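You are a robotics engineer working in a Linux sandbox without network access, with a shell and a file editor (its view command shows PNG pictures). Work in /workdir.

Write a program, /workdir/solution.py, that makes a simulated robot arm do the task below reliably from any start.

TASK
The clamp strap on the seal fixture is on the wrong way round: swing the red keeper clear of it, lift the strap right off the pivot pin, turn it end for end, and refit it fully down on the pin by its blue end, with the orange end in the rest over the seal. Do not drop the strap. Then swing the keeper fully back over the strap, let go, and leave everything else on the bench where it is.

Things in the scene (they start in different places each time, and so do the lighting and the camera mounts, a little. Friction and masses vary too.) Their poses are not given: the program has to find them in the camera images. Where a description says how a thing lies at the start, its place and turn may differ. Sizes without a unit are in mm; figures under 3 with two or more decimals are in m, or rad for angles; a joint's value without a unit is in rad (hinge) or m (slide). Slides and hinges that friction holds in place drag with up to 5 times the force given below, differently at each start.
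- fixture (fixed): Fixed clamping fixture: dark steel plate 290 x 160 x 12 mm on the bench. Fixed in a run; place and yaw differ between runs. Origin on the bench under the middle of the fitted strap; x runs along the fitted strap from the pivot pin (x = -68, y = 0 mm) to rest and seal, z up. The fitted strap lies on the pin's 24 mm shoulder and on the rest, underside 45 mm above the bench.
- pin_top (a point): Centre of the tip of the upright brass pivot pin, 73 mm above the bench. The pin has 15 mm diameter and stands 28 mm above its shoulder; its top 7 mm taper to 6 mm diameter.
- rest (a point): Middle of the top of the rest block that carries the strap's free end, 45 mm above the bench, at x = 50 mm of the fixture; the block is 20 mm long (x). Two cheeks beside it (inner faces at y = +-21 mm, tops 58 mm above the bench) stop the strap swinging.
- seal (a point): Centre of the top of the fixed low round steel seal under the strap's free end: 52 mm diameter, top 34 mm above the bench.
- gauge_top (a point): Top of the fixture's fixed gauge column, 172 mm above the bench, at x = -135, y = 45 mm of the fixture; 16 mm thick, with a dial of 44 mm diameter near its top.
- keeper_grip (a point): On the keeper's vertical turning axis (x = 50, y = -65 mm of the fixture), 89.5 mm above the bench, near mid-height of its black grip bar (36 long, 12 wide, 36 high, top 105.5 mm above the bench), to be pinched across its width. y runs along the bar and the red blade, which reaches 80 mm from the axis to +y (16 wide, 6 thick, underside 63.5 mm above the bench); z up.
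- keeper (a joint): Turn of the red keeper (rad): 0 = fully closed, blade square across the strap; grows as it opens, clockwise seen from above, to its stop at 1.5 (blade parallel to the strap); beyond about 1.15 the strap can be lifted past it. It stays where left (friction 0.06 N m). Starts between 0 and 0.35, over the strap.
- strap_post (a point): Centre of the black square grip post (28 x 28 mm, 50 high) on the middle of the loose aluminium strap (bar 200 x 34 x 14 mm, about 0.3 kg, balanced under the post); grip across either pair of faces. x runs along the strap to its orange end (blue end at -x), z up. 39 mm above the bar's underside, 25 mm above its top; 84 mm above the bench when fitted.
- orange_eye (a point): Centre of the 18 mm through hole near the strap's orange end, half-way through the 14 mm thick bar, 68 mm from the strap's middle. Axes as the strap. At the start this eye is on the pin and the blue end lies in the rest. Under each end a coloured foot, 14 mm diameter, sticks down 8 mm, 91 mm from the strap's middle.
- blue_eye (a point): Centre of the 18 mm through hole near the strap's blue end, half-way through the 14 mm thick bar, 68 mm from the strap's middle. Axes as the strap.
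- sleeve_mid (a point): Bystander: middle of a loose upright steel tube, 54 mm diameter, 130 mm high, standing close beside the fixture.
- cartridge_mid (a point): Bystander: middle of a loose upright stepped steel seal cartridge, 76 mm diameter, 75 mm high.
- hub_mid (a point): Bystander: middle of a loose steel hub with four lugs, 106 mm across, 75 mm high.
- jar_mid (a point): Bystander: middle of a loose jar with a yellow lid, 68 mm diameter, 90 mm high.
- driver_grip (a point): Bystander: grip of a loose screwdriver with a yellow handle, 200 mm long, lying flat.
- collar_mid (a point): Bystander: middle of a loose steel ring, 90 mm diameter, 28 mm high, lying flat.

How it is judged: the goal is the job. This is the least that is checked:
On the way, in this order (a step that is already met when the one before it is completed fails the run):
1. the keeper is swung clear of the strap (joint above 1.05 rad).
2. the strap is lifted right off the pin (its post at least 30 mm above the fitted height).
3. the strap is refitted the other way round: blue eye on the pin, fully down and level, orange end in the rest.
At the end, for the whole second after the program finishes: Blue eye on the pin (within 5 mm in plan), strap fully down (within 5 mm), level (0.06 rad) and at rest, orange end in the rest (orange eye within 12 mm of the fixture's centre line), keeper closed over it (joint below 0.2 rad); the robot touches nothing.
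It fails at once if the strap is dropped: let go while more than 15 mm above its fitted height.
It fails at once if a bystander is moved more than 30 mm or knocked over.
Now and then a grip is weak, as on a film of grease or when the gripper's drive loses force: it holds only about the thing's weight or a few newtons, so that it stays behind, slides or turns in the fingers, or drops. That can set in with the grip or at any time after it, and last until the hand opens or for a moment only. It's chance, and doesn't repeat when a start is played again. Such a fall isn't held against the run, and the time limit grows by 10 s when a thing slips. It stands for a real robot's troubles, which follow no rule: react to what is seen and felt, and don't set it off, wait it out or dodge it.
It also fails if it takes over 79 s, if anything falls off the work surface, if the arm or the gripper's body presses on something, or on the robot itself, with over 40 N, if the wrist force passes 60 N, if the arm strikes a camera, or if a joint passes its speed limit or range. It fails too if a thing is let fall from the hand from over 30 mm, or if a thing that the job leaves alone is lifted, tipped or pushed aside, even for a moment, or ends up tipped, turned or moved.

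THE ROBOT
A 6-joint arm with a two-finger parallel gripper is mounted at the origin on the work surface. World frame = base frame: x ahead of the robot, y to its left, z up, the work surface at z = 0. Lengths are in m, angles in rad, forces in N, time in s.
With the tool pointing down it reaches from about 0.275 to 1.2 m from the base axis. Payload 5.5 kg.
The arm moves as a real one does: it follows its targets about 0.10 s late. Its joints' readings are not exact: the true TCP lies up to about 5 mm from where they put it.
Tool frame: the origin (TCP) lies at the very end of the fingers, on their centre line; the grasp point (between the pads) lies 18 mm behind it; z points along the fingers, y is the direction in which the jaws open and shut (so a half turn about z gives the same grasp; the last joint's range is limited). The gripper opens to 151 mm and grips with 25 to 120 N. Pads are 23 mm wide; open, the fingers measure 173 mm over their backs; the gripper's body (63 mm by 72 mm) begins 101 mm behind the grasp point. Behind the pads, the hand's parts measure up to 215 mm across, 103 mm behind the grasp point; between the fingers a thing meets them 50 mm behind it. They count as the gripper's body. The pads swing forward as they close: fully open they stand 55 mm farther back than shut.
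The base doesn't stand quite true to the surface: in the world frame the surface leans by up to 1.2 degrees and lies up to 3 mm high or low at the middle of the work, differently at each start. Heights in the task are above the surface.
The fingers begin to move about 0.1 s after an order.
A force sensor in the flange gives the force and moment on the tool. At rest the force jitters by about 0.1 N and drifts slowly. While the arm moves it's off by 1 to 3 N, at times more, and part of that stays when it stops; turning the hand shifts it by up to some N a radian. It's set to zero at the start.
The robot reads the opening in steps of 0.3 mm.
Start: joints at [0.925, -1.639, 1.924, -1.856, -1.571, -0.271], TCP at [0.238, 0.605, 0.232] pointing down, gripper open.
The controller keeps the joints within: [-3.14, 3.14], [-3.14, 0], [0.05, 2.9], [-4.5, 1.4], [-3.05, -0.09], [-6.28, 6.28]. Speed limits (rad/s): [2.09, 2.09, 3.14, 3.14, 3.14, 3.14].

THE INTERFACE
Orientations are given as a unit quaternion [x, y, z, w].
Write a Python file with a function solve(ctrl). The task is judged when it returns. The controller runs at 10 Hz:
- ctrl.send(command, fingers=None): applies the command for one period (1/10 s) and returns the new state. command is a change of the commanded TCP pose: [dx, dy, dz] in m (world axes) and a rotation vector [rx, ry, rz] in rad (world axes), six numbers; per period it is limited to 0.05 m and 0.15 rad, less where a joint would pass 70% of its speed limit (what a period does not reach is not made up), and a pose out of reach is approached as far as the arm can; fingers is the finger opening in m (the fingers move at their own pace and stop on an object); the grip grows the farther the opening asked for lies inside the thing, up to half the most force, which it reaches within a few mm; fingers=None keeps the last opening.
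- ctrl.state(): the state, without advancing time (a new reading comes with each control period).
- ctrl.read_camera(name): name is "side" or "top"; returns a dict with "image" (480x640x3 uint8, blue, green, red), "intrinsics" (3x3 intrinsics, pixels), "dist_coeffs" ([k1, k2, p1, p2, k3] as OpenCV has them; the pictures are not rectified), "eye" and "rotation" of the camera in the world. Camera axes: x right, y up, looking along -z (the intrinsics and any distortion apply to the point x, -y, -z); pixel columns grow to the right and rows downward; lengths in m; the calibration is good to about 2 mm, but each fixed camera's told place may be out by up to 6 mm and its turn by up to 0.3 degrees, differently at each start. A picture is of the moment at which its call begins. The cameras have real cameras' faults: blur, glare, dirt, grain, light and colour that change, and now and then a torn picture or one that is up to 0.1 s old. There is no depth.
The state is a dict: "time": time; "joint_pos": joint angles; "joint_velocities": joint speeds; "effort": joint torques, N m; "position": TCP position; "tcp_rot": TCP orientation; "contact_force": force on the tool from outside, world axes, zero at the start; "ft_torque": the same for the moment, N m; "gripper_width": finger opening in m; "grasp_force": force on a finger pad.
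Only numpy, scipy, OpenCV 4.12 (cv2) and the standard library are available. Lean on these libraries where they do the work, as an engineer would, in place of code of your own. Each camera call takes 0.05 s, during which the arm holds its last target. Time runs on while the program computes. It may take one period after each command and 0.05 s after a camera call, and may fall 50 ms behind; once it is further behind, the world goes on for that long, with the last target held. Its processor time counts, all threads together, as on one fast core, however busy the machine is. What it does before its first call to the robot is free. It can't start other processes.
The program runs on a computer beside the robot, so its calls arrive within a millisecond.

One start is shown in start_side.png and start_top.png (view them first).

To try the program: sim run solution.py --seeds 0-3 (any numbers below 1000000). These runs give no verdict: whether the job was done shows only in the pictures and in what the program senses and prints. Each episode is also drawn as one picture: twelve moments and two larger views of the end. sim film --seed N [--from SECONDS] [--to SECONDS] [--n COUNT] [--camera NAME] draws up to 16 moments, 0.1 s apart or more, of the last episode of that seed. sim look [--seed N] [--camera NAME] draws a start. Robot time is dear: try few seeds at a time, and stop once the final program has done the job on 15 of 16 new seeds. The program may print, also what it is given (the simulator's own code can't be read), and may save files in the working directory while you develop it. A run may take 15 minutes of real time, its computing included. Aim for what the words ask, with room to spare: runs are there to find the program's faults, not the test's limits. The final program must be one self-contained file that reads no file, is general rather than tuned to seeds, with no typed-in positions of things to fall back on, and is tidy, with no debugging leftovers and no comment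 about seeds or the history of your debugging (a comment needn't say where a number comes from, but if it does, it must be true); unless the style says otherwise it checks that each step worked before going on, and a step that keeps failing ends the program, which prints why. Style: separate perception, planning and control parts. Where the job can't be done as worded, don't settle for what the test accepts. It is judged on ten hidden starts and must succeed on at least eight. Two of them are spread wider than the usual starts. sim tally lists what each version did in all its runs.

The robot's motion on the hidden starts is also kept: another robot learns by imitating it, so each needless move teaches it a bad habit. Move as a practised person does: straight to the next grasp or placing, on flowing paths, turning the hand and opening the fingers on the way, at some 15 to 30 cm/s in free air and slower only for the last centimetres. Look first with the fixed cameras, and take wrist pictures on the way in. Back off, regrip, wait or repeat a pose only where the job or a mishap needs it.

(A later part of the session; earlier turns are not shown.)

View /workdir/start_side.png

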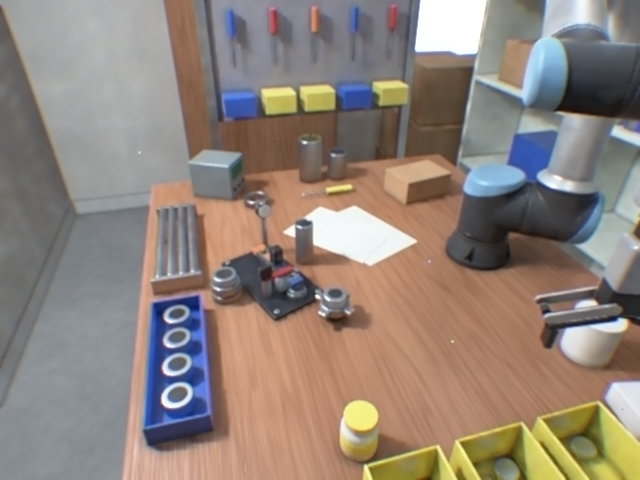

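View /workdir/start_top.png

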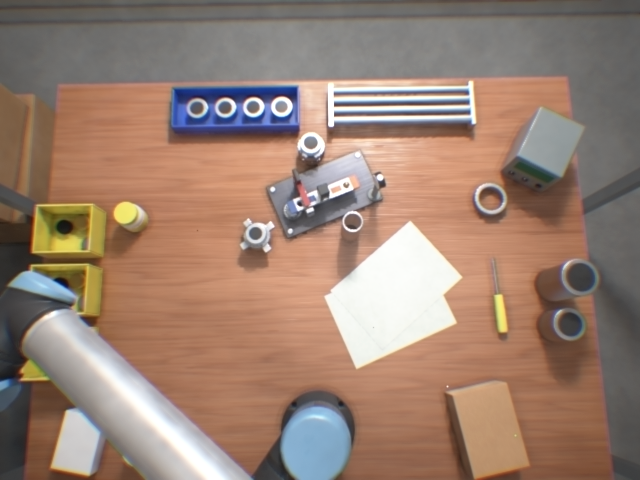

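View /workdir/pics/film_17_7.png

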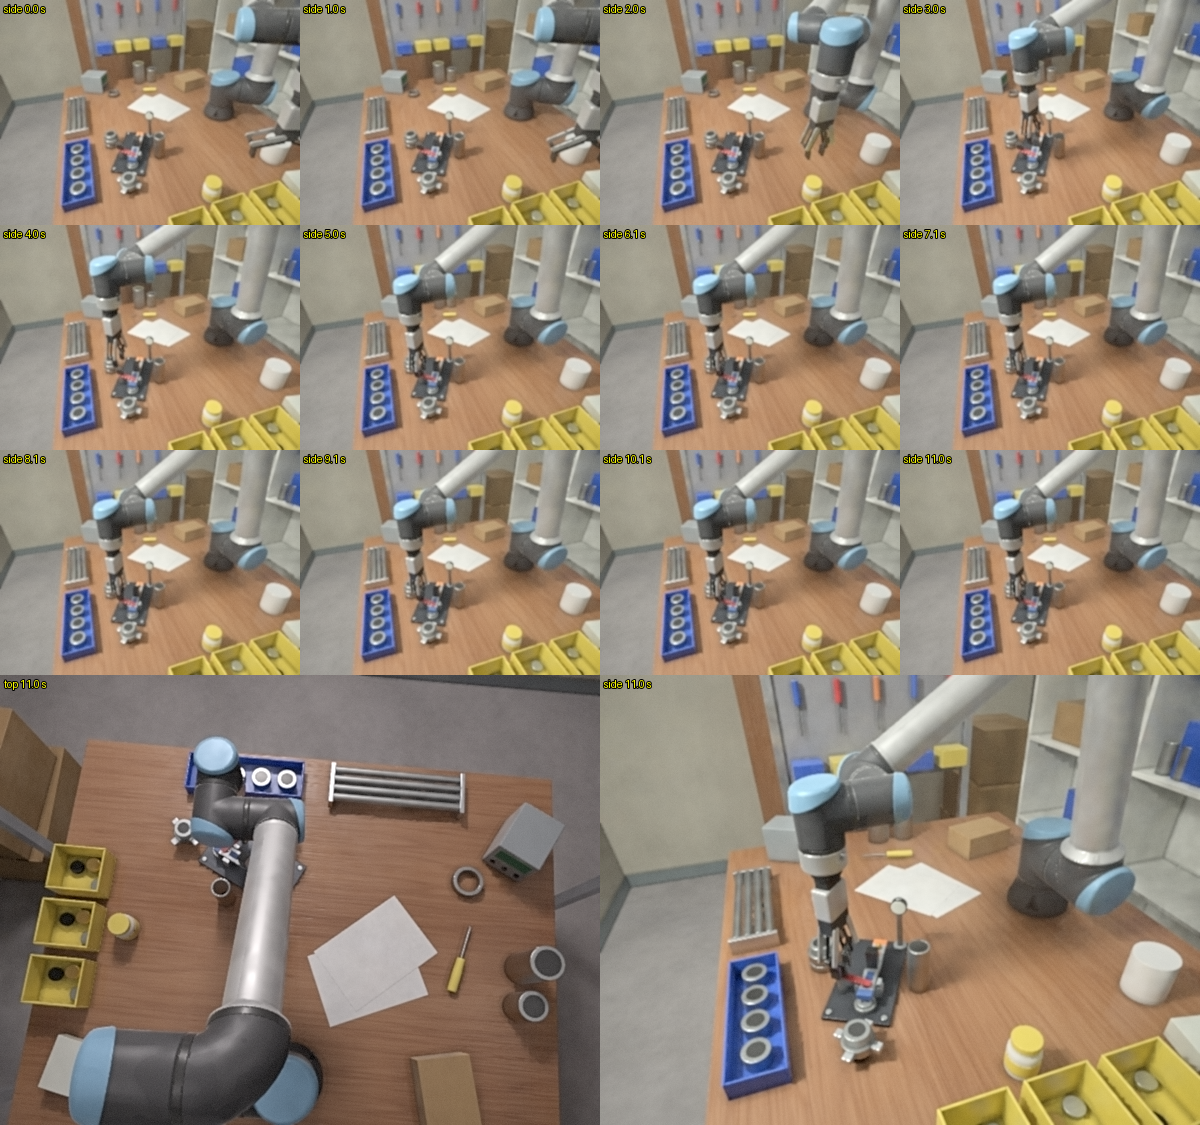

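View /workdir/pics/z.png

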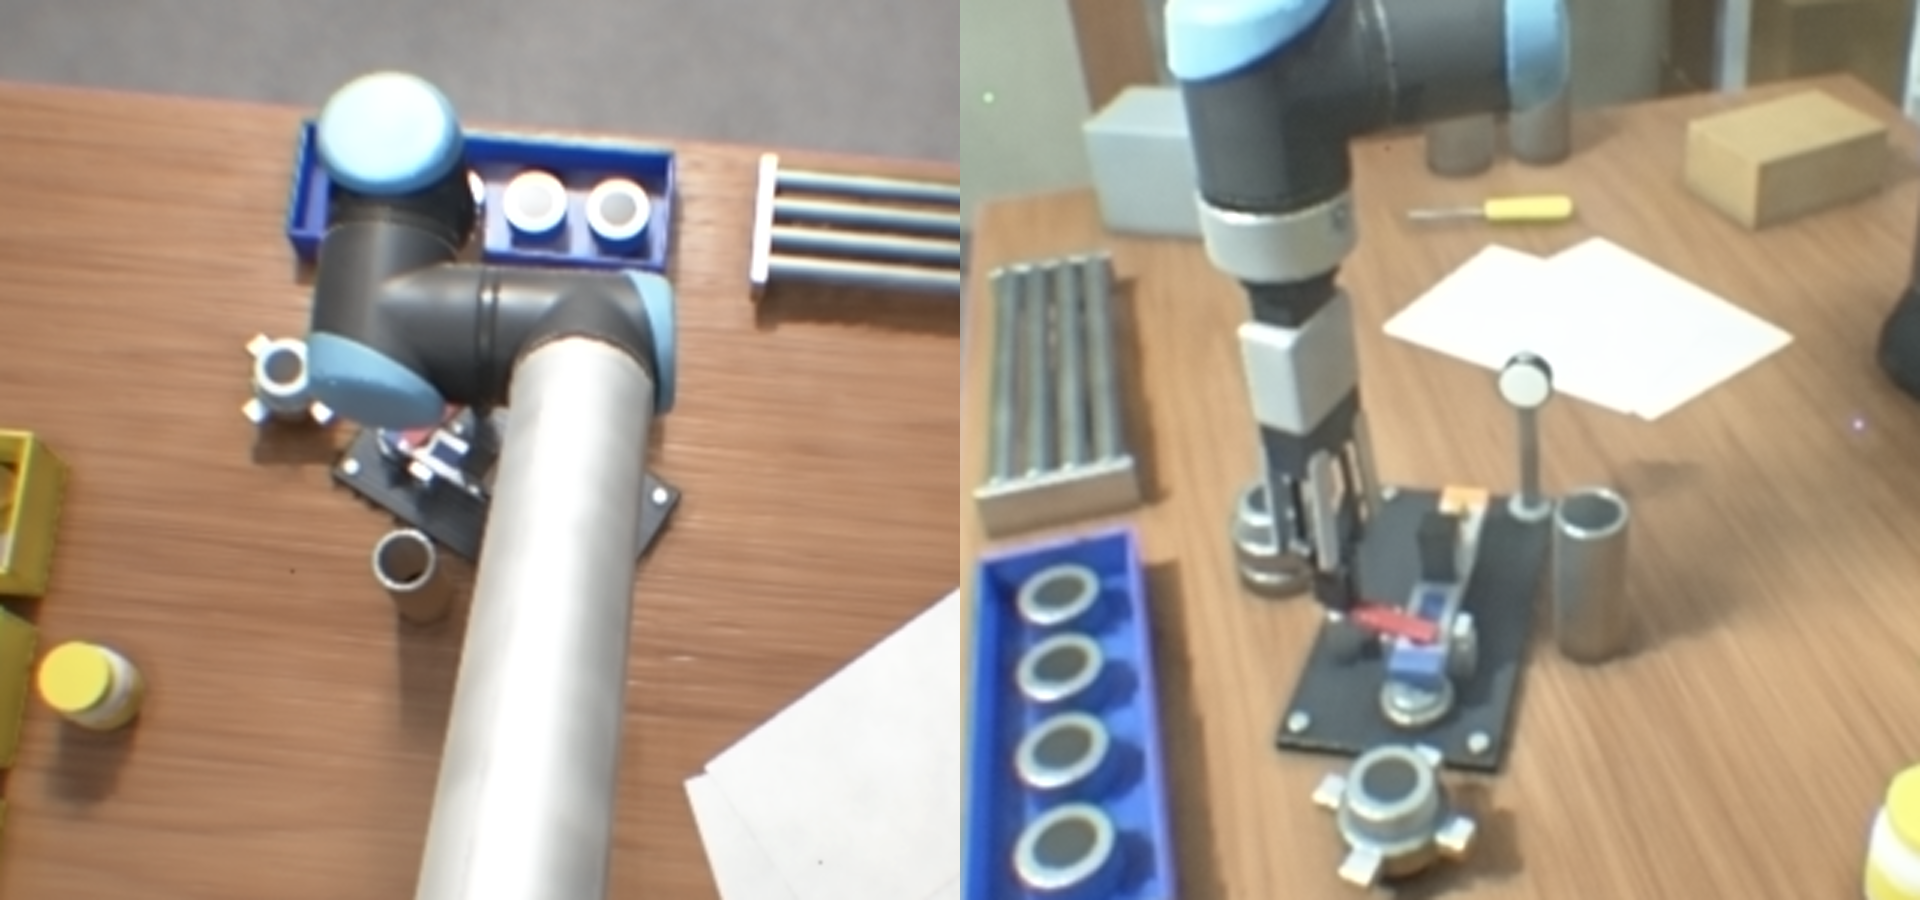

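```bash
cd /workdir; cat > dev/ctl.py <<'E'


# ----------------------------------------------------------------------------
# Control
# ----------------------------------------------------------------------------
PERIOD = 0.1
STIFFNESS = 12 / MM          # of arm and hand against a fixed thing, N/m


def hand_pose(position, jaw_angle):
    """Tool pointing down, its jaws opening along the given compass angle."""
    return Pose(position, turn(jaw_angle + np.pi / 2) * Rotation.from_rotvec([np.pi, 0, 0]))


def jaw_angle(pose):
    return pose.yaw - np.pi / 2


def ease(u):
    """Share of a stroke done at share u of its time; the top speed is 1.5 times the mean."""
    u = np.clip(u, 0, 1)
    return u * u * (3 - 2 * u)


class Arm:
    def __init__(self, ctrl):
        self.ctrl, self.state = ctrl, ctrl.state()
        self.target = self.pose
        self.zero = np.zeros(3)

    @property
    def pose(self):
        return Pose(self.state["position"], Rotation.from_quat(self.state["tcp_rot"]))

    @property
    def force(self):
        return self.state["contact_force"] - self.zero

    def tare(self):
        self.zero = np.array(self.state["contact_force"])

    def step(self, pose, fingers=None):
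        change = np.r_[pose.p - self.target.p, (pose.r * self.target.r.inv()).as_rotvec()]
        self.state = self.ctrl.send(change, fingers)
        self.target = pose

    def give(self, gain=0.45):
        return np.clip(gain * self.force / STIFFNESS, -3 * MM, 3 * MM)

    def strokes(self, strokes, fingers=None):
        """strokes: (shift, rotvec, start, duration)"""
        origin = self.target
        for t in np.arange(1, np.ceil(max(s[2] + s[3] for s in strokes) / PERIOD - 1e-6) + 1) * PERIOD:
            p, r = origin.p.copy(), origin.r
            for shift, spin, start, duration in strokes:
                share = ease((t - start) / duration)
                p += share * np.array(shift)
                r = Rotation.from_rotvec(share * np.array(spin)) * r
            self.step(Pose(p, r), fingers)

    def hop(self, goal, height, fingers):
        here = self.target
        shift = goal.p - here.p
        spin = (goal.r * here.r.inv()).as_rotvec()
        rise, fall = max(height - here.p[2], 0), height - goal.p[2]
        across = shift + (fall - rise) * UP
        t_rise, t_fall = duration(rise), duration(fall, speed=0.15)
        t_across = duration(np.linalg.norm(across), np.linalg.norm(spin))
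        start = 0.6 * t_rise * (rise > 0)
        self.strokes([(rise * UP, 0 * UP, 0, t_rise), (across, spin, start, t_across),
                      (-fall * UP, 0 * UP, start + t_across - 0.4 * t_fall, t_fall)], fingers)

    def pinch(self, width, squeeze):
        self.step(self.target, width + 16 * MM)
        self.tare()
        opening = width + 16 * MM
        for i in range(20):
            opening = max(opening - 3 * MM, width - squeeze)
            self.step(Pose(self.target.p + self.give(0.6), self.target.r), opening)
            if opening <= width - squeeze and np.linalg.norm(self.force) < 5 and self.state['grasp_force']>15:
                break


def duration(length, angle=0.0, speed=0.33):
    return max(1.5 * length / speed, 1.5 * angle / 1.45, np.sqrt(6 * length / 1.0), 0.1)


def swing(arm, angle):
    start, n = arm.target.r, int(np.ceil(duration(0, abs(angle) * 1.15) / PERIOD))
    rows = []
    for i in range(1, n + 2):
        arm.step(Pose(arm.target.p + arm.give(), turn(angle * ease(i / n)) * start))
        rows.append((arm.target.r.apply([0, 1, 0])[:2], (arm.target.p + arm.force / STIFFNESS)[:2]))
    A = np.array([r[0] for r in rows]); b = np.array([r[0] @ r[1] for r in rows])
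    c = np.linalg.lstsq(A, b, rcond=None)[0]
    print('axis', c * 1e3, 'end', arm.target.p * 1e3, 'res', (A @ c - b) * 1e3)
    return c

def solve(ctrl):
    np.set_printoptions(precision=2,suppress=True,linewidth=160)
    S=FixtureSearch()
    V=[View([ctrl.read_camera(c) for _ in range(3)]) for c in ('top','side')]
    f,v,C=locate(S,V); print(f.p*1e3,v)
    ctrl.note('fix',f.p,f.yaw)
    arm=Arm(ctrl); z0=f.p[2]; f0=f
    j=jaw_angle(arm.target); j+=wrap(f.yaw-v[3]-j,np.pi)
    arm.hop(hand_pose(f(KEEPER_AXIS+.082*UP),j),z0+.135,.040)
    ctrl.note('pinch'); arm.pinch(.012,.003)
    ctrl.note('swing'); c=swing(arm,v[3]-1.42)
    d=np.r_[c-f(KEEPER_AXIS+.09*UP)[:2],0]; print('corr',d*1e3)
    f=Pose(f.p+d,f.r); kp=arm.target
    arm.step(arm.target,.05)
    j=jaw_angle(arm.target); j+=wrap(f.yaw-j,np.pi)
    ctrl.note('hop'); arm.hop(hand_pose(f(.076*UP),j),z0+.128,.052)
    ctrl.note('pinch'); arm.pinch(.028,.006)
    seat=arm.target; print('post corr',f.r.inv().apply(seat.p-f(.076*UP))*1e3)
    ctrl.note('lift')
    for dz in (2,4,6,8,10): arm.step(Pose(arm.target.p+arm.give(.3)*[1,1,0]+dz*MM*UP,arm.target.r))
    sg=1 if arm.state['joint_pos'][5]>0 else -1
    arm.strokes([(.085*UP,0*UP,-.0,.6),(0*UP,sg*np.pi*UP,.3,3.2),(-.07*UP,0*UP,3.1,.7)])
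    arm.step(arm.target)
    ctrl.snap('side')
    arm.tare(); ctrl.note('insert')
    arm.step(Pose(np.r_[f(.076*UP)[:2],arm.target.p[2]-.005],arm.target.r))
    while arm.force[2]<8 and arm.target.p[2]>seat.p[2]-.006:
        arm.step(Pose(arm.target.p+arm.give()*[1,1,0]-(4 if arm.target.p[2]>seat.p[2]+.034 else 2)*MM*UP,arm.target.r))
    print('down',(arm.pose.p-seat.p)*1e3)
    if arm.pose.p[2]-seat.p[2]>.006: return
    arm.step(arm.target,.052)
    j=jaw_angle(arm.target); j+=wrap(jaw_angle(kp)-j,np.pi)
    ctrl.note('hop'); arm.hop(hand_pose(f(KEEPER_AXIS+.082*UP),j),z0+.128,.048)
    ctrl.note('pinch'); arm.pinch(.012,.003)
    ctrl.note('swing'); c=swing(arm,1.42)
    arm.step(arm.target,.045)
    arm.strokes([(.07*UP,0*UP,0,.7)])
    ctrl.snap('side'); ctrl.snap('top')
E
cat > dev/wrap.py <<'E'

import pickle as _pk, time as _tm
class _Log:
    def __init__(s,c): s.c=c; s.L=[]
    def state(s): return s.c.state()
    def send(s,cmd,fingers=None):
        r=s.c.send(cmd,fingers); s.L.append(('s',np.array(cmd),fingers,r)); return r
    def read_camera(s,n):
        st=s.c.state(); r=s.c.read_camera(n); s.L.append(('c',n,r,st)); return r
    snap=read_camera
    def note(s,*a): s.L.append(('n',*a))
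_solve=solve
def solve(ctrl):
    l=_Log(ctrl); globals()['NOTE']=l.note
    try: _solve(l)
    finally: _pk.dump(l.L,open('/workdir/logs/last.pkl','wb'))
E
cat > dev/show.py <<'E'
import pickle,sys,numpy as np
from scipy.spatial.transform import Rotation as R
np.set_printoptions(precision=1,suppress=True,linewidth=170,formatter={'float':lambda x:'%6.1f'%x})
L=pickle.load(open(f'logs/{sys.argv[1]}.pkl','rb')); a,b=(float(x) for x in sys.argv[2:4]) if len(sys.argv)>2 else (0,999)
fx=[e for e in L if e[0]=='n' and e[1]=='fix'][0]; Q=R.from_rotvec([0,0,-fx[3]]); t=0
for e in L:
    if e[0]=='s':
        s=e[3]; t=s['time']
        if a<=t<=b:
            y=Q.apply(R.from_quat(s['tcp_rot']).apply([0,1,0]))
            print('%5.1f'%t,'p',Q.apply(s['position']-fx[2])*1e3,'%5.2f'%np.arctan2(y[1],y[0]),'F',Q.apply(s['contact_force']),'T',Q.apply(s['ft_torque'])*10,'w %4.1f g %2.0f'%(s['gripper_width']*1e3,s['grasp_force']))
    elif a<=t<=b: print(*(e[1:] if e[0]=='n' else e[:2]))
E
mkdir -p logs; cat > dev/go.sh <<'E'
p=$1; shift
for s in "$@"; do sim run $p --seeds $s | grep -v '^1 run'; mv logs/last.pkl logs/$s.pkl; done
E
cat dev/percep.py dev/ctl.py dev/wrap.py > dev/e2.py; bash dev/go.sh dev/e2.py 0; python3 dev/show.py 0 4 99
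```

```text
seed 0: ran (15.31 s, 0.47 s of it while the program computed)
  peaks (forces smoothed over 0.04 s; joint_speed as a share of its limit): {'wrist_N': 62.01, 'joint_speed': 0.47}
  printed:
    [550.34  -0.39   0.16] [0.75 0.01 0.   0.19]
    axis [630.34 -19.27] end [632.68 -16.07  82.59] res [ 0.13  0.23 -0.07 -0.37 -0.27  0.03  0.15  0.14  0.05 -0.02  0.11  0.22  0.16 -0.01 -0.19 -0.3 ]
    corr [-1.11 -4.38  0.  ]
    post corr [0.06 0.01 0.28]
    down [ 0.43 -0.21 36.42]
seed 0 drawn, picture: /workdir/pics/film_18_0.png
  4.1 p [  50.7  -60.5  132.7] -0.20 F [  -6.4    3.2    2.0] T [   0.0    2.1   -0.1] w 40.1 g  0
  4.2 p [  50.0  -64.7  123.6] -0.19 F [  -7.1    2.9    0.7] T [   0.0    2.2   -0.1] w 40.1 g  0
  4.3 p [  49.6  -65.8  110.8] -0.19 F [  -6.7    2.9    0.3] T [   0.8    2.3   -0.0] w 40.1 g  0
  4.4 p [  49.5  -65.8   97.7] -0.19 F [  -6.9    4.0   -0.6] T [   1.0    2.3    0.0] w 40.1 g  0
  4.5 p [  49.4  -65.6   87.3] -0.19 F [  -6.4    3.8   -1.2] T [   1.1    2.3   -0.0] w 40.1 g  0
  4.6 p [  49.3  -65.5   82.4] -0.19 F [  -6.4    3.4   -0.7] T [   1.0    2.2   -0.0] w 40.1 g  0
pinch
  4.7 p [  49.4  -65.7   81.6] -0.19 F [  -7.0    3.4   -0.2] T [   1.1    2.2   -0.1] w 40.1 g  0
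  4.8 p [  49.5  -65.8   81.6] -0.19 F [  -6.9    3.7    0.0] T [   1.1    2.3   -0.1] w 28.4 g  0
  4.9 p [  49.5  -65.8   81.6] -0.19 F [  -6.8    3.7    0.4] T [   1.1    2.2   -0.0] w 24.9 g  0
  5.0 p [  49.5  -65.8   81.7] -0.19 F [  -6.6    3.6    0.4] T [   1.0    2.2   -0.0] w 22.0 g  0
  5.1 p [  49.5  -65.8   81.7] -0.19 F [  -6.9    3.7    0.2] T [   1.1    2.3   -0.1] w 19.0 g  0
  5.2 p [  48.8  -65.7   81.7] -0.19 F [ -18.7    8.7   10.8] T [  20.8   46.3   -0.5] w 16.1 g  6
  5.3 p [  47.9  -65.5   81.9] -0.19 F [ -29.0   11.9   18.3] T [  33.6   88.0   -0.4] w 13.5 g 12
  5.4 p [  47.1  -65.3   82.3] -0.19 F [ -26.9    6.4    7.9] T [  11.3   77.9   -0.8] w 10.8 g 27
  5.5 p [  46.6  -65.1   82.6] -0.19 F [ -12.7   -3.9  -12.9] T [ -29.2   23.9   -0.7] w 10.3 g 39
  5.6 p [  46.4  -65.1   82.7] -0.19 F [  -4.9   -6.1  -17.2] T [ -36.4   -6.8   -0.9] w 10.3 g 39
  5.7 p [  46.5  -65.2   82.5] -0.19 F [  -7.5    4.3    0.3] T [   3.3    4.4   -1.3] w 10.3 g 42
swing
  5.8 p [  46.5  -65.4   82.3] -0.20 F [ -11.8   12.5   12.9] T [  35.0   21.4    0.7] w 10.3 g 44
  5.9 p [  46.5  -65.4   82.4] -0.22 F [  -9.0    8.9    6.8] T [  21.5   11.6    1.1] w 10.3 g 43
  6.0 p [  46.5  -65.2   82.5] -0.26 F [  -3.1    0.9   -5.7] T [  -7.9  -10.4    1.6] w 10.3 g 41
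  6.1 p [  46.7  -65.2   82.6] -0.33 F [   1.2   -1.3  -10.3] T [ -18.9  -23.4    1.8] w 10.3 g 40
  6.2 p [  47.0  -65.3   82.5] -0.41 F [   0.8    1.2   -4.7] T [  -8.3  -21.6    1.8] w 10.3 g 41
  6.3 p [  47.3  -65.5   82.4] -0.52 F [  -0.7    3.5    0.4] T [   2.7  -14.9    1.6] w 10.3 g 42
  6.4 p [  47.6  -65.6   82.4] -0.63 F [   0.3    2.5    1.0] T [   0.7  -14.1    1.7] w 10.3 g 42
  6.5 p [  47.8  -65.8   82.4] -0.75 F [   1.7   -0.1   -1.7] T [  -9.4  -17.5    1.8] w 10.3 g 42
  6.6 p [  48.1  -66.0   82.5] -0.87 F [   2.2   -3.2   -4.2] T [ -17.6  -18.0    1.9] w 10.3 g 41
  6.7 p [  48.4  -66.3   82.4] -0.99 F [   2.7   -4.4   -2.4] T [ -18.4  -12.8    1.9] w 10.3 g 42
  6.8 p [  48.6  -66.6   82.4] -1.10 F [  -0.1   -3.8    0.7] T [ -14.0   -3.2    1.8] w 10.3 g 42
  6.9 p [  48.8  -66.9   82.4] -1.20 F [  -1.4   -2.9    3.6] T [ -10.3    5.5    1.6] w 10.3 g 43
  7.0 p [  48.9  -67.1   82.4] -1.29 F [  -3.0   -3.9    3.0] T [ -10.7   10.6    1.7] w 10.3 g 43
  7.1 p [  49.0  -67.3   82.4] -1.36 F [  -3.3   -4.5    2.1] T [ -11.6   13.3    1.5] w 10.3 g 42
  7.2 p [  49.0  -67.5   82.4] -1.40 F [  -3.5   -3.7    3.0] T [  -7.5   16.4    1.4] w 10.3 g 42
  7.3 p [  49.1  -67.6   82.4] -1.42 F [  -5.0   -1.8    3.3] T [  -0.7   21.4    1.3] w 10.3 g 43
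  7.4 p [  49.1  -67.7   82.4] -1.42 F [  -5.7   -1.0    3.9] T [   3.3   24.4    1.3] w 10.3 g 43
hop
  7.5 p [  49.4  -67.4   83.2] -1.42 F [   1.2   -2.2   -0.9] T [  -1.1   -0.6   -0.2] w 24.3 g  0
  7.6 p [  49.4  -67.3   88.1] -1.42 F [   1.4   -1.8   -1.4] T [  -0.7   -0.5   -0.2] w 40.4 g  0
  7.7 p [  49.5  -67.4   98.0] -1.42 F [   1.3   -1.5   -1.6] T [  -1.0   -0.6   -0.2] w 51.9 g  0
  7.8 p [  49.4  -67.5  110.3] -1.42 F [   1.5   -1.9   -0.1] T [  -1.3   -0.6   -0.2] w 51.9 g  0
  7.9 p [  48.8  -66.8  121.0] -1.40 F [   1.6   -2.2    0.9] T [  -1.4   -1.0   -0.2] w 51.9 g  0
  8.0 p [  47.0  -64.7  126.9] -1.35 F [   1.0   -1.7    0.9] T [  -1.2   -0.7   -0.2] w 51.9 g  0
  8.1 p [  44.0  -61.0  128.0] -1.27 F [   0.9   -0.6    0.1] T [  -0.8   -0.5   -0.1] w 51.9 g  0
  8.2 p [  40.1  -56.3  128.0] -1.17 F [  -0.1    0.1    0.1] T [  -0.6   -0.4   -0.1] w 51.9 g  0
  8.3 p [  35.5  -50.8  128.0] -1.05 F [   0.2    0.5   -0.2] T [  -0.3   -0.1    0.0] w 51.9 g  0
  8.4 p [  30.4  -44.7  128.0] -0.92 F [  -1.7    0.7   -0.4] T [  -0.1    0.2   -0.0] w 51.9 g  0
  8.5 p [  25.1  -38.3  128.0] -0.77 F [  -2.4    2.0   -0.2] T [   0.4    0.5    0.1] w 51.9 g  0
  8.6 p [  19.6  -31.8  128.0] -0.63 F [  -2.7    2.0   -0.5] T [   0.6    1.0    0.1] w 51.9 g  0
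  8.7 p [  14.4  -25.5  128.1] -0.49 F [  -4.5    2.7   -0.8] T [   0.9    1.3    0.0] w 51.9 g  0
  8.8 p [   9.3  -19.4  128.0] -0.36 F [  -4.6    2.7   -0.4] T [   0.9    1.7    0.1] w 51.9 g  0
  8.9 p [   4.8  -14.0  128.0] -0.24 F [  -6.3    3.8   -0.7] T [   1.1    2.2   -0.0] w 51.9 g  0
  9.0 p [   1.1   -9.6  127.9] -0.14 F [  -7.9    3.1    0.7] T [   1.0    2.7    0.1] w 51.9 g  0
  9.1 p [  -1.7   -6.4  125.9] -0.07 F [  -8.3    3.2    1.3] T [   1.1    2.8    0.0] w 51.9 g  0
  9.2 p [  -3.3   -4.3  118.5] -0.02 F [  -7.9    3.3    1.1] T [   1.3    2.9   -0.1] w 51.9 g  0
  9.3 p [  -4.0   -3.6  106.7] -0.00 F [  -7.6    3.2    1.0] T [   1.1    3.1   -0.1] w 51.9 g  0
  9.4 p [  -4.2   -3.3   93.5] -0.00 F [  -7.8    3.2   -0.4] T [   1.0    2.7   -0.2] w 51.9 g  0
  9.5 p [  -4.3   -3.1   82.8] -0.00 F [  -8.3    2.8   -0.7] T [   0.9    2.7   -0.1] w 51.9 g  0
  9.6 p [  -4.4   -2.9   77.1] -0.00 F [  -8.2    3.4   -0.5] T [   1.1    2.8   -0.1] w 51.9 g  0
pinch
  9.7 p [  -4.3   -3.0   76.0] -0.00 F [  -8.9    3.4    0.2] T [   0.9    3.0   -0.1] w 51.9 g  0
  9.8 p [  -4.3   -3.2   76.0] -0.00 F [  -8.7    3.6    0.5] T [   0.9    2.9    0.0] w 44.0 g  0
  9.9 p [  -4.2   -3.2   76.0]  0.00 F [  -8.6    3.2    0.0] T [   0.9    2.9   -0.1] w 41.0 g  0
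 10.0 p [  -4.2   -3.2   76.0]  0.00 F [  -8.8    3.2   -0.0] T [   0.9    2.8   -0.0] w 38.1 g  0
 10.1 p [  -4.2   -3.2   76.0]  0.00 F [  -8.7    3.0    0.6] T [   0.8    3.0   -0.1] w 34.9 g  0
 10.2 p [  -4.2   -3.2   76.0]  0.00 F [  -8.7    3.5    0.5] T [   0.8    2.9   -0.1] w 31.9 g  0
 10.3 p [  -4.2   -3.3   76.0]  0.00 F [  -8.0    3.4    0.4] T [   0.6    1.4   -0.0] w 29.0 g  0
 10.4 p [  -4.0   -3.5   76.4]  0.00 F [  -9.3    4.0    5.3] T [   3.0    1.2    0.4] w 27.0 g 36
 10.5 p [  -3.9   -3.6   76.5]  0.00 F [  -8.0    3.2    4.1] T [   0.8   -0.5   -0.0] w 26.4 g 59
lift
 10.6 p [  -4.1   -3.2   76.8] -0.00 F [  -8.5    3.1   -3.6] T [   0.6    2.6   -0.1] w 26.4 g 60
 10.7 p [  -4.4   -2.8   78.4] -0.00 F [  -7.9    2.9   -3.8] T [   0.9    2.6   -0.1] w 26.4 g 60
 10.8 p [  -4.4   -2.8   82.4] -0.00 F [  -8.4    3.8   -4.0] T [   1.0    2.6   -0.0] w 26.4 g 60
 10.9 p [  -4.4   -2.8   88.5] -0.00 F [  -8.6    3.6   -4.4] T [   1.1    2.8   -0.2] w 26.4 g 60
 11.0 p [  -4.3   -2.8   96.6] -0.00 F [  -7.7    3.4   -4.3] T [   1.0    2.4   -0.1] w 27.0 g 39
 11.1 p [  -4.2   -3.1  105.6]  0.00 F [  -7.8    3.4   -1.7] T [   0.9    2.4   -0.1] w 27.0 g 23
 11.2 p [  -4.2   -2.9  114.5] -0.00 F [ -15.5    4.0   -2.4] T [   0.2   19.9    0.1] w 23.7 g  0
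 11.3 p [  -4.2   -3.0  129.7] -0.00 F [  -8.4    3.8   -0.9] T [   1.2    2.8   -0.1] w 22.0 g  0
 11.4 p [  -4.1   -3.3  149.3] -0.00 F [  -8.7    3.3   -0.1] T [   0.8    2.7   -0.1] w 22.0 g  0
 11.5 p [  -4.0   -3.5  168.9] -0.01 F [  -8.4    3.5   -0.6] T [   1.0    2.7   -0.1] w 22.0 g  0
 11.6 p [  -3.9   -3.6  183.7] -0.04 F [  -7.6    3.6    1.1] T [   0.7    2.5   -0.0] w 22.0 g  0
 11.7 p [  -3.9   -3.6  190.3] -0.08 F [  -7.9    3.1    1.1] T [   0.8    2.5   -0.1] w 22.0 g  0
 11.8 p [  -4.0   -3.4  191.3] -0.14 F [  -7.3    3.3   -0.2] T [   1.0    2.3    0.0] w 22.0 g  0
 11.9 p [  -4.1   -3.2  191.3] -0.21 F [  -7.0    3.8   -0.4] T [   1.1    2.1   -0.0] w 22.0 g  0
 12.0 p [  -4.1   -3.2  191.3] -0.30 F [  -5.6    3.5   -0.7] T [   0.9    1.8    0.0] w 22.0 g  0
 12.1 p [  -4.1   -3.2  191.3] -0.39 F [  -4.7    2.7   -0.4] T [   0.6    1.5    0.1] w 22.0 g  0
 12.2 p [  -4.1   -3.2  191.3] -0.50 F [  -4.3    3.2   -1.0] T [   0.8    1.3    0.1] w 22.0 g  0
 12.3 p [  -4.1   -3.2  191.3] -0.61 F [  -3.6    3.3   -0.6] T [   0.8    1.0    0.1] w 22.0 g  0
 12.4 p [  -4.1   -3.2  191.3] -0.73 F [  -2.0    2.4   -0.4] T [   0.5    0.8    0.1] w 22.0 g  0
 12.5 p [  -4.1   -3.2  191.3] -0.86 F [  -1.0    2.4    0.1] T [   0.2    0.3    0.1] w 22.0 g  0
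 12.6 p [  -4.1   -3.2  191.3] -1.00 F [   0.1    1.7   -0.4] T [  -0.0   -0.0   -0.0] w 22.0 g  0
 12.7 p [  -4.1   -3.2  191.3] -1.14 F [  -0.6    0.2   -0.6] T [  -0.4   -0.1   -0.1] w 22.0 g  0
 12.8 p [  -4.1   -3.2  191.3] -1.28 F [   0.8   -0.8   -0.2] T [  -0.6   -0.4   -0.1] w 22.0 g  0
 12.9 p [  -4.1   -3.2  191.3] -1.43 F [   0.7   -2.0   -0.2] T [  -1.0   -0.4   -0.2] w 22.0 g  0
 13.0 p [  -4.1   -3.2  191.3] -1.58 F [   1.5   -3.7    0.5] T [  -1.3   -0.6   -0.2] w 22.0 g  0
 13.1 p [  -4.1   -3.2  191.3] -1.72 F [   2.5   -4.4   -0.1] T [  -1.7   -0.7   -0.4] w 22.0 g  0
 13.2 p [  -4.1   -3.2  191.3] -1.87 F [   1.3   -5.0    0.2] T [  -2.1   -0.5   -0.4] w 22.0 g  0
 13.3 p [  -4.1   -3.2  191.3] -2.01 F [   1.2   -6.2   -0.6] T [  -2.8   -0.4   -0.5] w 22.0 g  0
 13.4 p [  -4.1   -3.2  191.3] -2.15 F [   1.2   -7.6   -0.5] T [  -2.8   -0.4   -0.6] w 22.0 g  0
 13.5 p [  -4.1   -3.2  191.3] -2.29 F [   0.4   -8.2   -0.2] T [  -3.2   -0.1   -0.7] w 22.0 g  0
 13.6 p [  -4.1   -3.2  191.3] -2.42 F [  -0.4   -9.3   -0.5] T [  -3.6    0.1   -1.0] w 22.0 g  0
 13.7 p [  -4.1   -3.2  191.3] -2.54 F [  -0.2  -10.4   -0.3] T [  -3.9    0.1   -0.9] w 22.0 g  0
 13.8 p [  -4.1   -3.2  191.3] -2.65 F [  -1.5  -10.8    0.2] T [  -4.1    0.3   -1.0] w 22.0 g  0
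 13.9 p [  -4.1   -3.2  191.3] -2.76 F [  -2.4  -10.9    0.1] T [  -4.0    0.6   -1.1] w 22.0 g  0
 14.0 p [  -4.1   -3.2  191.3] -2.85 F [  -3.3  -11.3    0.4] T [  -4.2    0.9   -1.0] w 22.0 g  0
 14.1 p [  -4.1   -3.2  191.3] -2.93 F [  -3.2  -11.8   -0.0] T [  -4.5    1.1   -1.2] w 22.0 g  0
 14.2 p [  -4.0   -3.3  190.5] -3.01 F [  -3.6  -12.1    1.1] T [  -4.6    1.3   -1.2] w 22.0 g  0
 14.3 p [  -4.0   -3.5  186.1] -3.06 F [  -5.2  -12.7    1.2] T [  -4.6    1.4   -1.3] w 22.0 g  0
 14.4 p [  -4.0   -3.4  176.3] -3.10 F [  -4.8  -12.4    0.9] T [  -4.6    1.4   -1.3] w 22.0 g  0
 14.5 p [  -4.0   -3.4  163.0] -3.13 F [  -4.7  -12.9    1.0] T [  -4.8    1.6   -1.3] w 22.0 g  0
 14.6 p [  -4.1   -3.3  148.6] -3.14 F [  -5.3  -13.0    0.4] T [  -4.4    1.6   -1.3] w 22.0 g  0
 14.7 p [  -4.1   -3.1  135.4] -3.14 F [  -4.9  -12.5   -0.1] T [  -4.4    1.5   -1.2] w 22.0 g  0
 14.8 p [  -4.2   -3.0  126.1] -3.14 F [  -4.5  -12.5   -0.4] T [  -4.4    1.5   -1.4] w 22.0 g  0
 14.9 p [  -4.3   -2.9  121.9]  3.14 F [  -5.2  -12.4   -0.7] T [  -4.6    1.7   -1.3] w 22.0 g  0
c side
insert
 15.0 p [  -4.1   -3.3  120.3] -3.14 F [  -5.4  -12.7    0.8] T [  -4.9    1.4   -1.3] w 22.0 g  0
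 15.1 p [  -4.2   -3.3  116.3]  3.14 F [  -5.1  -12.4    0.3] T [  -4.4    1.8   -1.3] w 22.0 g  0
 15.2 p [  -4.0   -3.6  112.7] -3.14 F [ -11.0   -5.9   39.4] T [  23.6   24.4   -1.3] w 22.0 g 19
```

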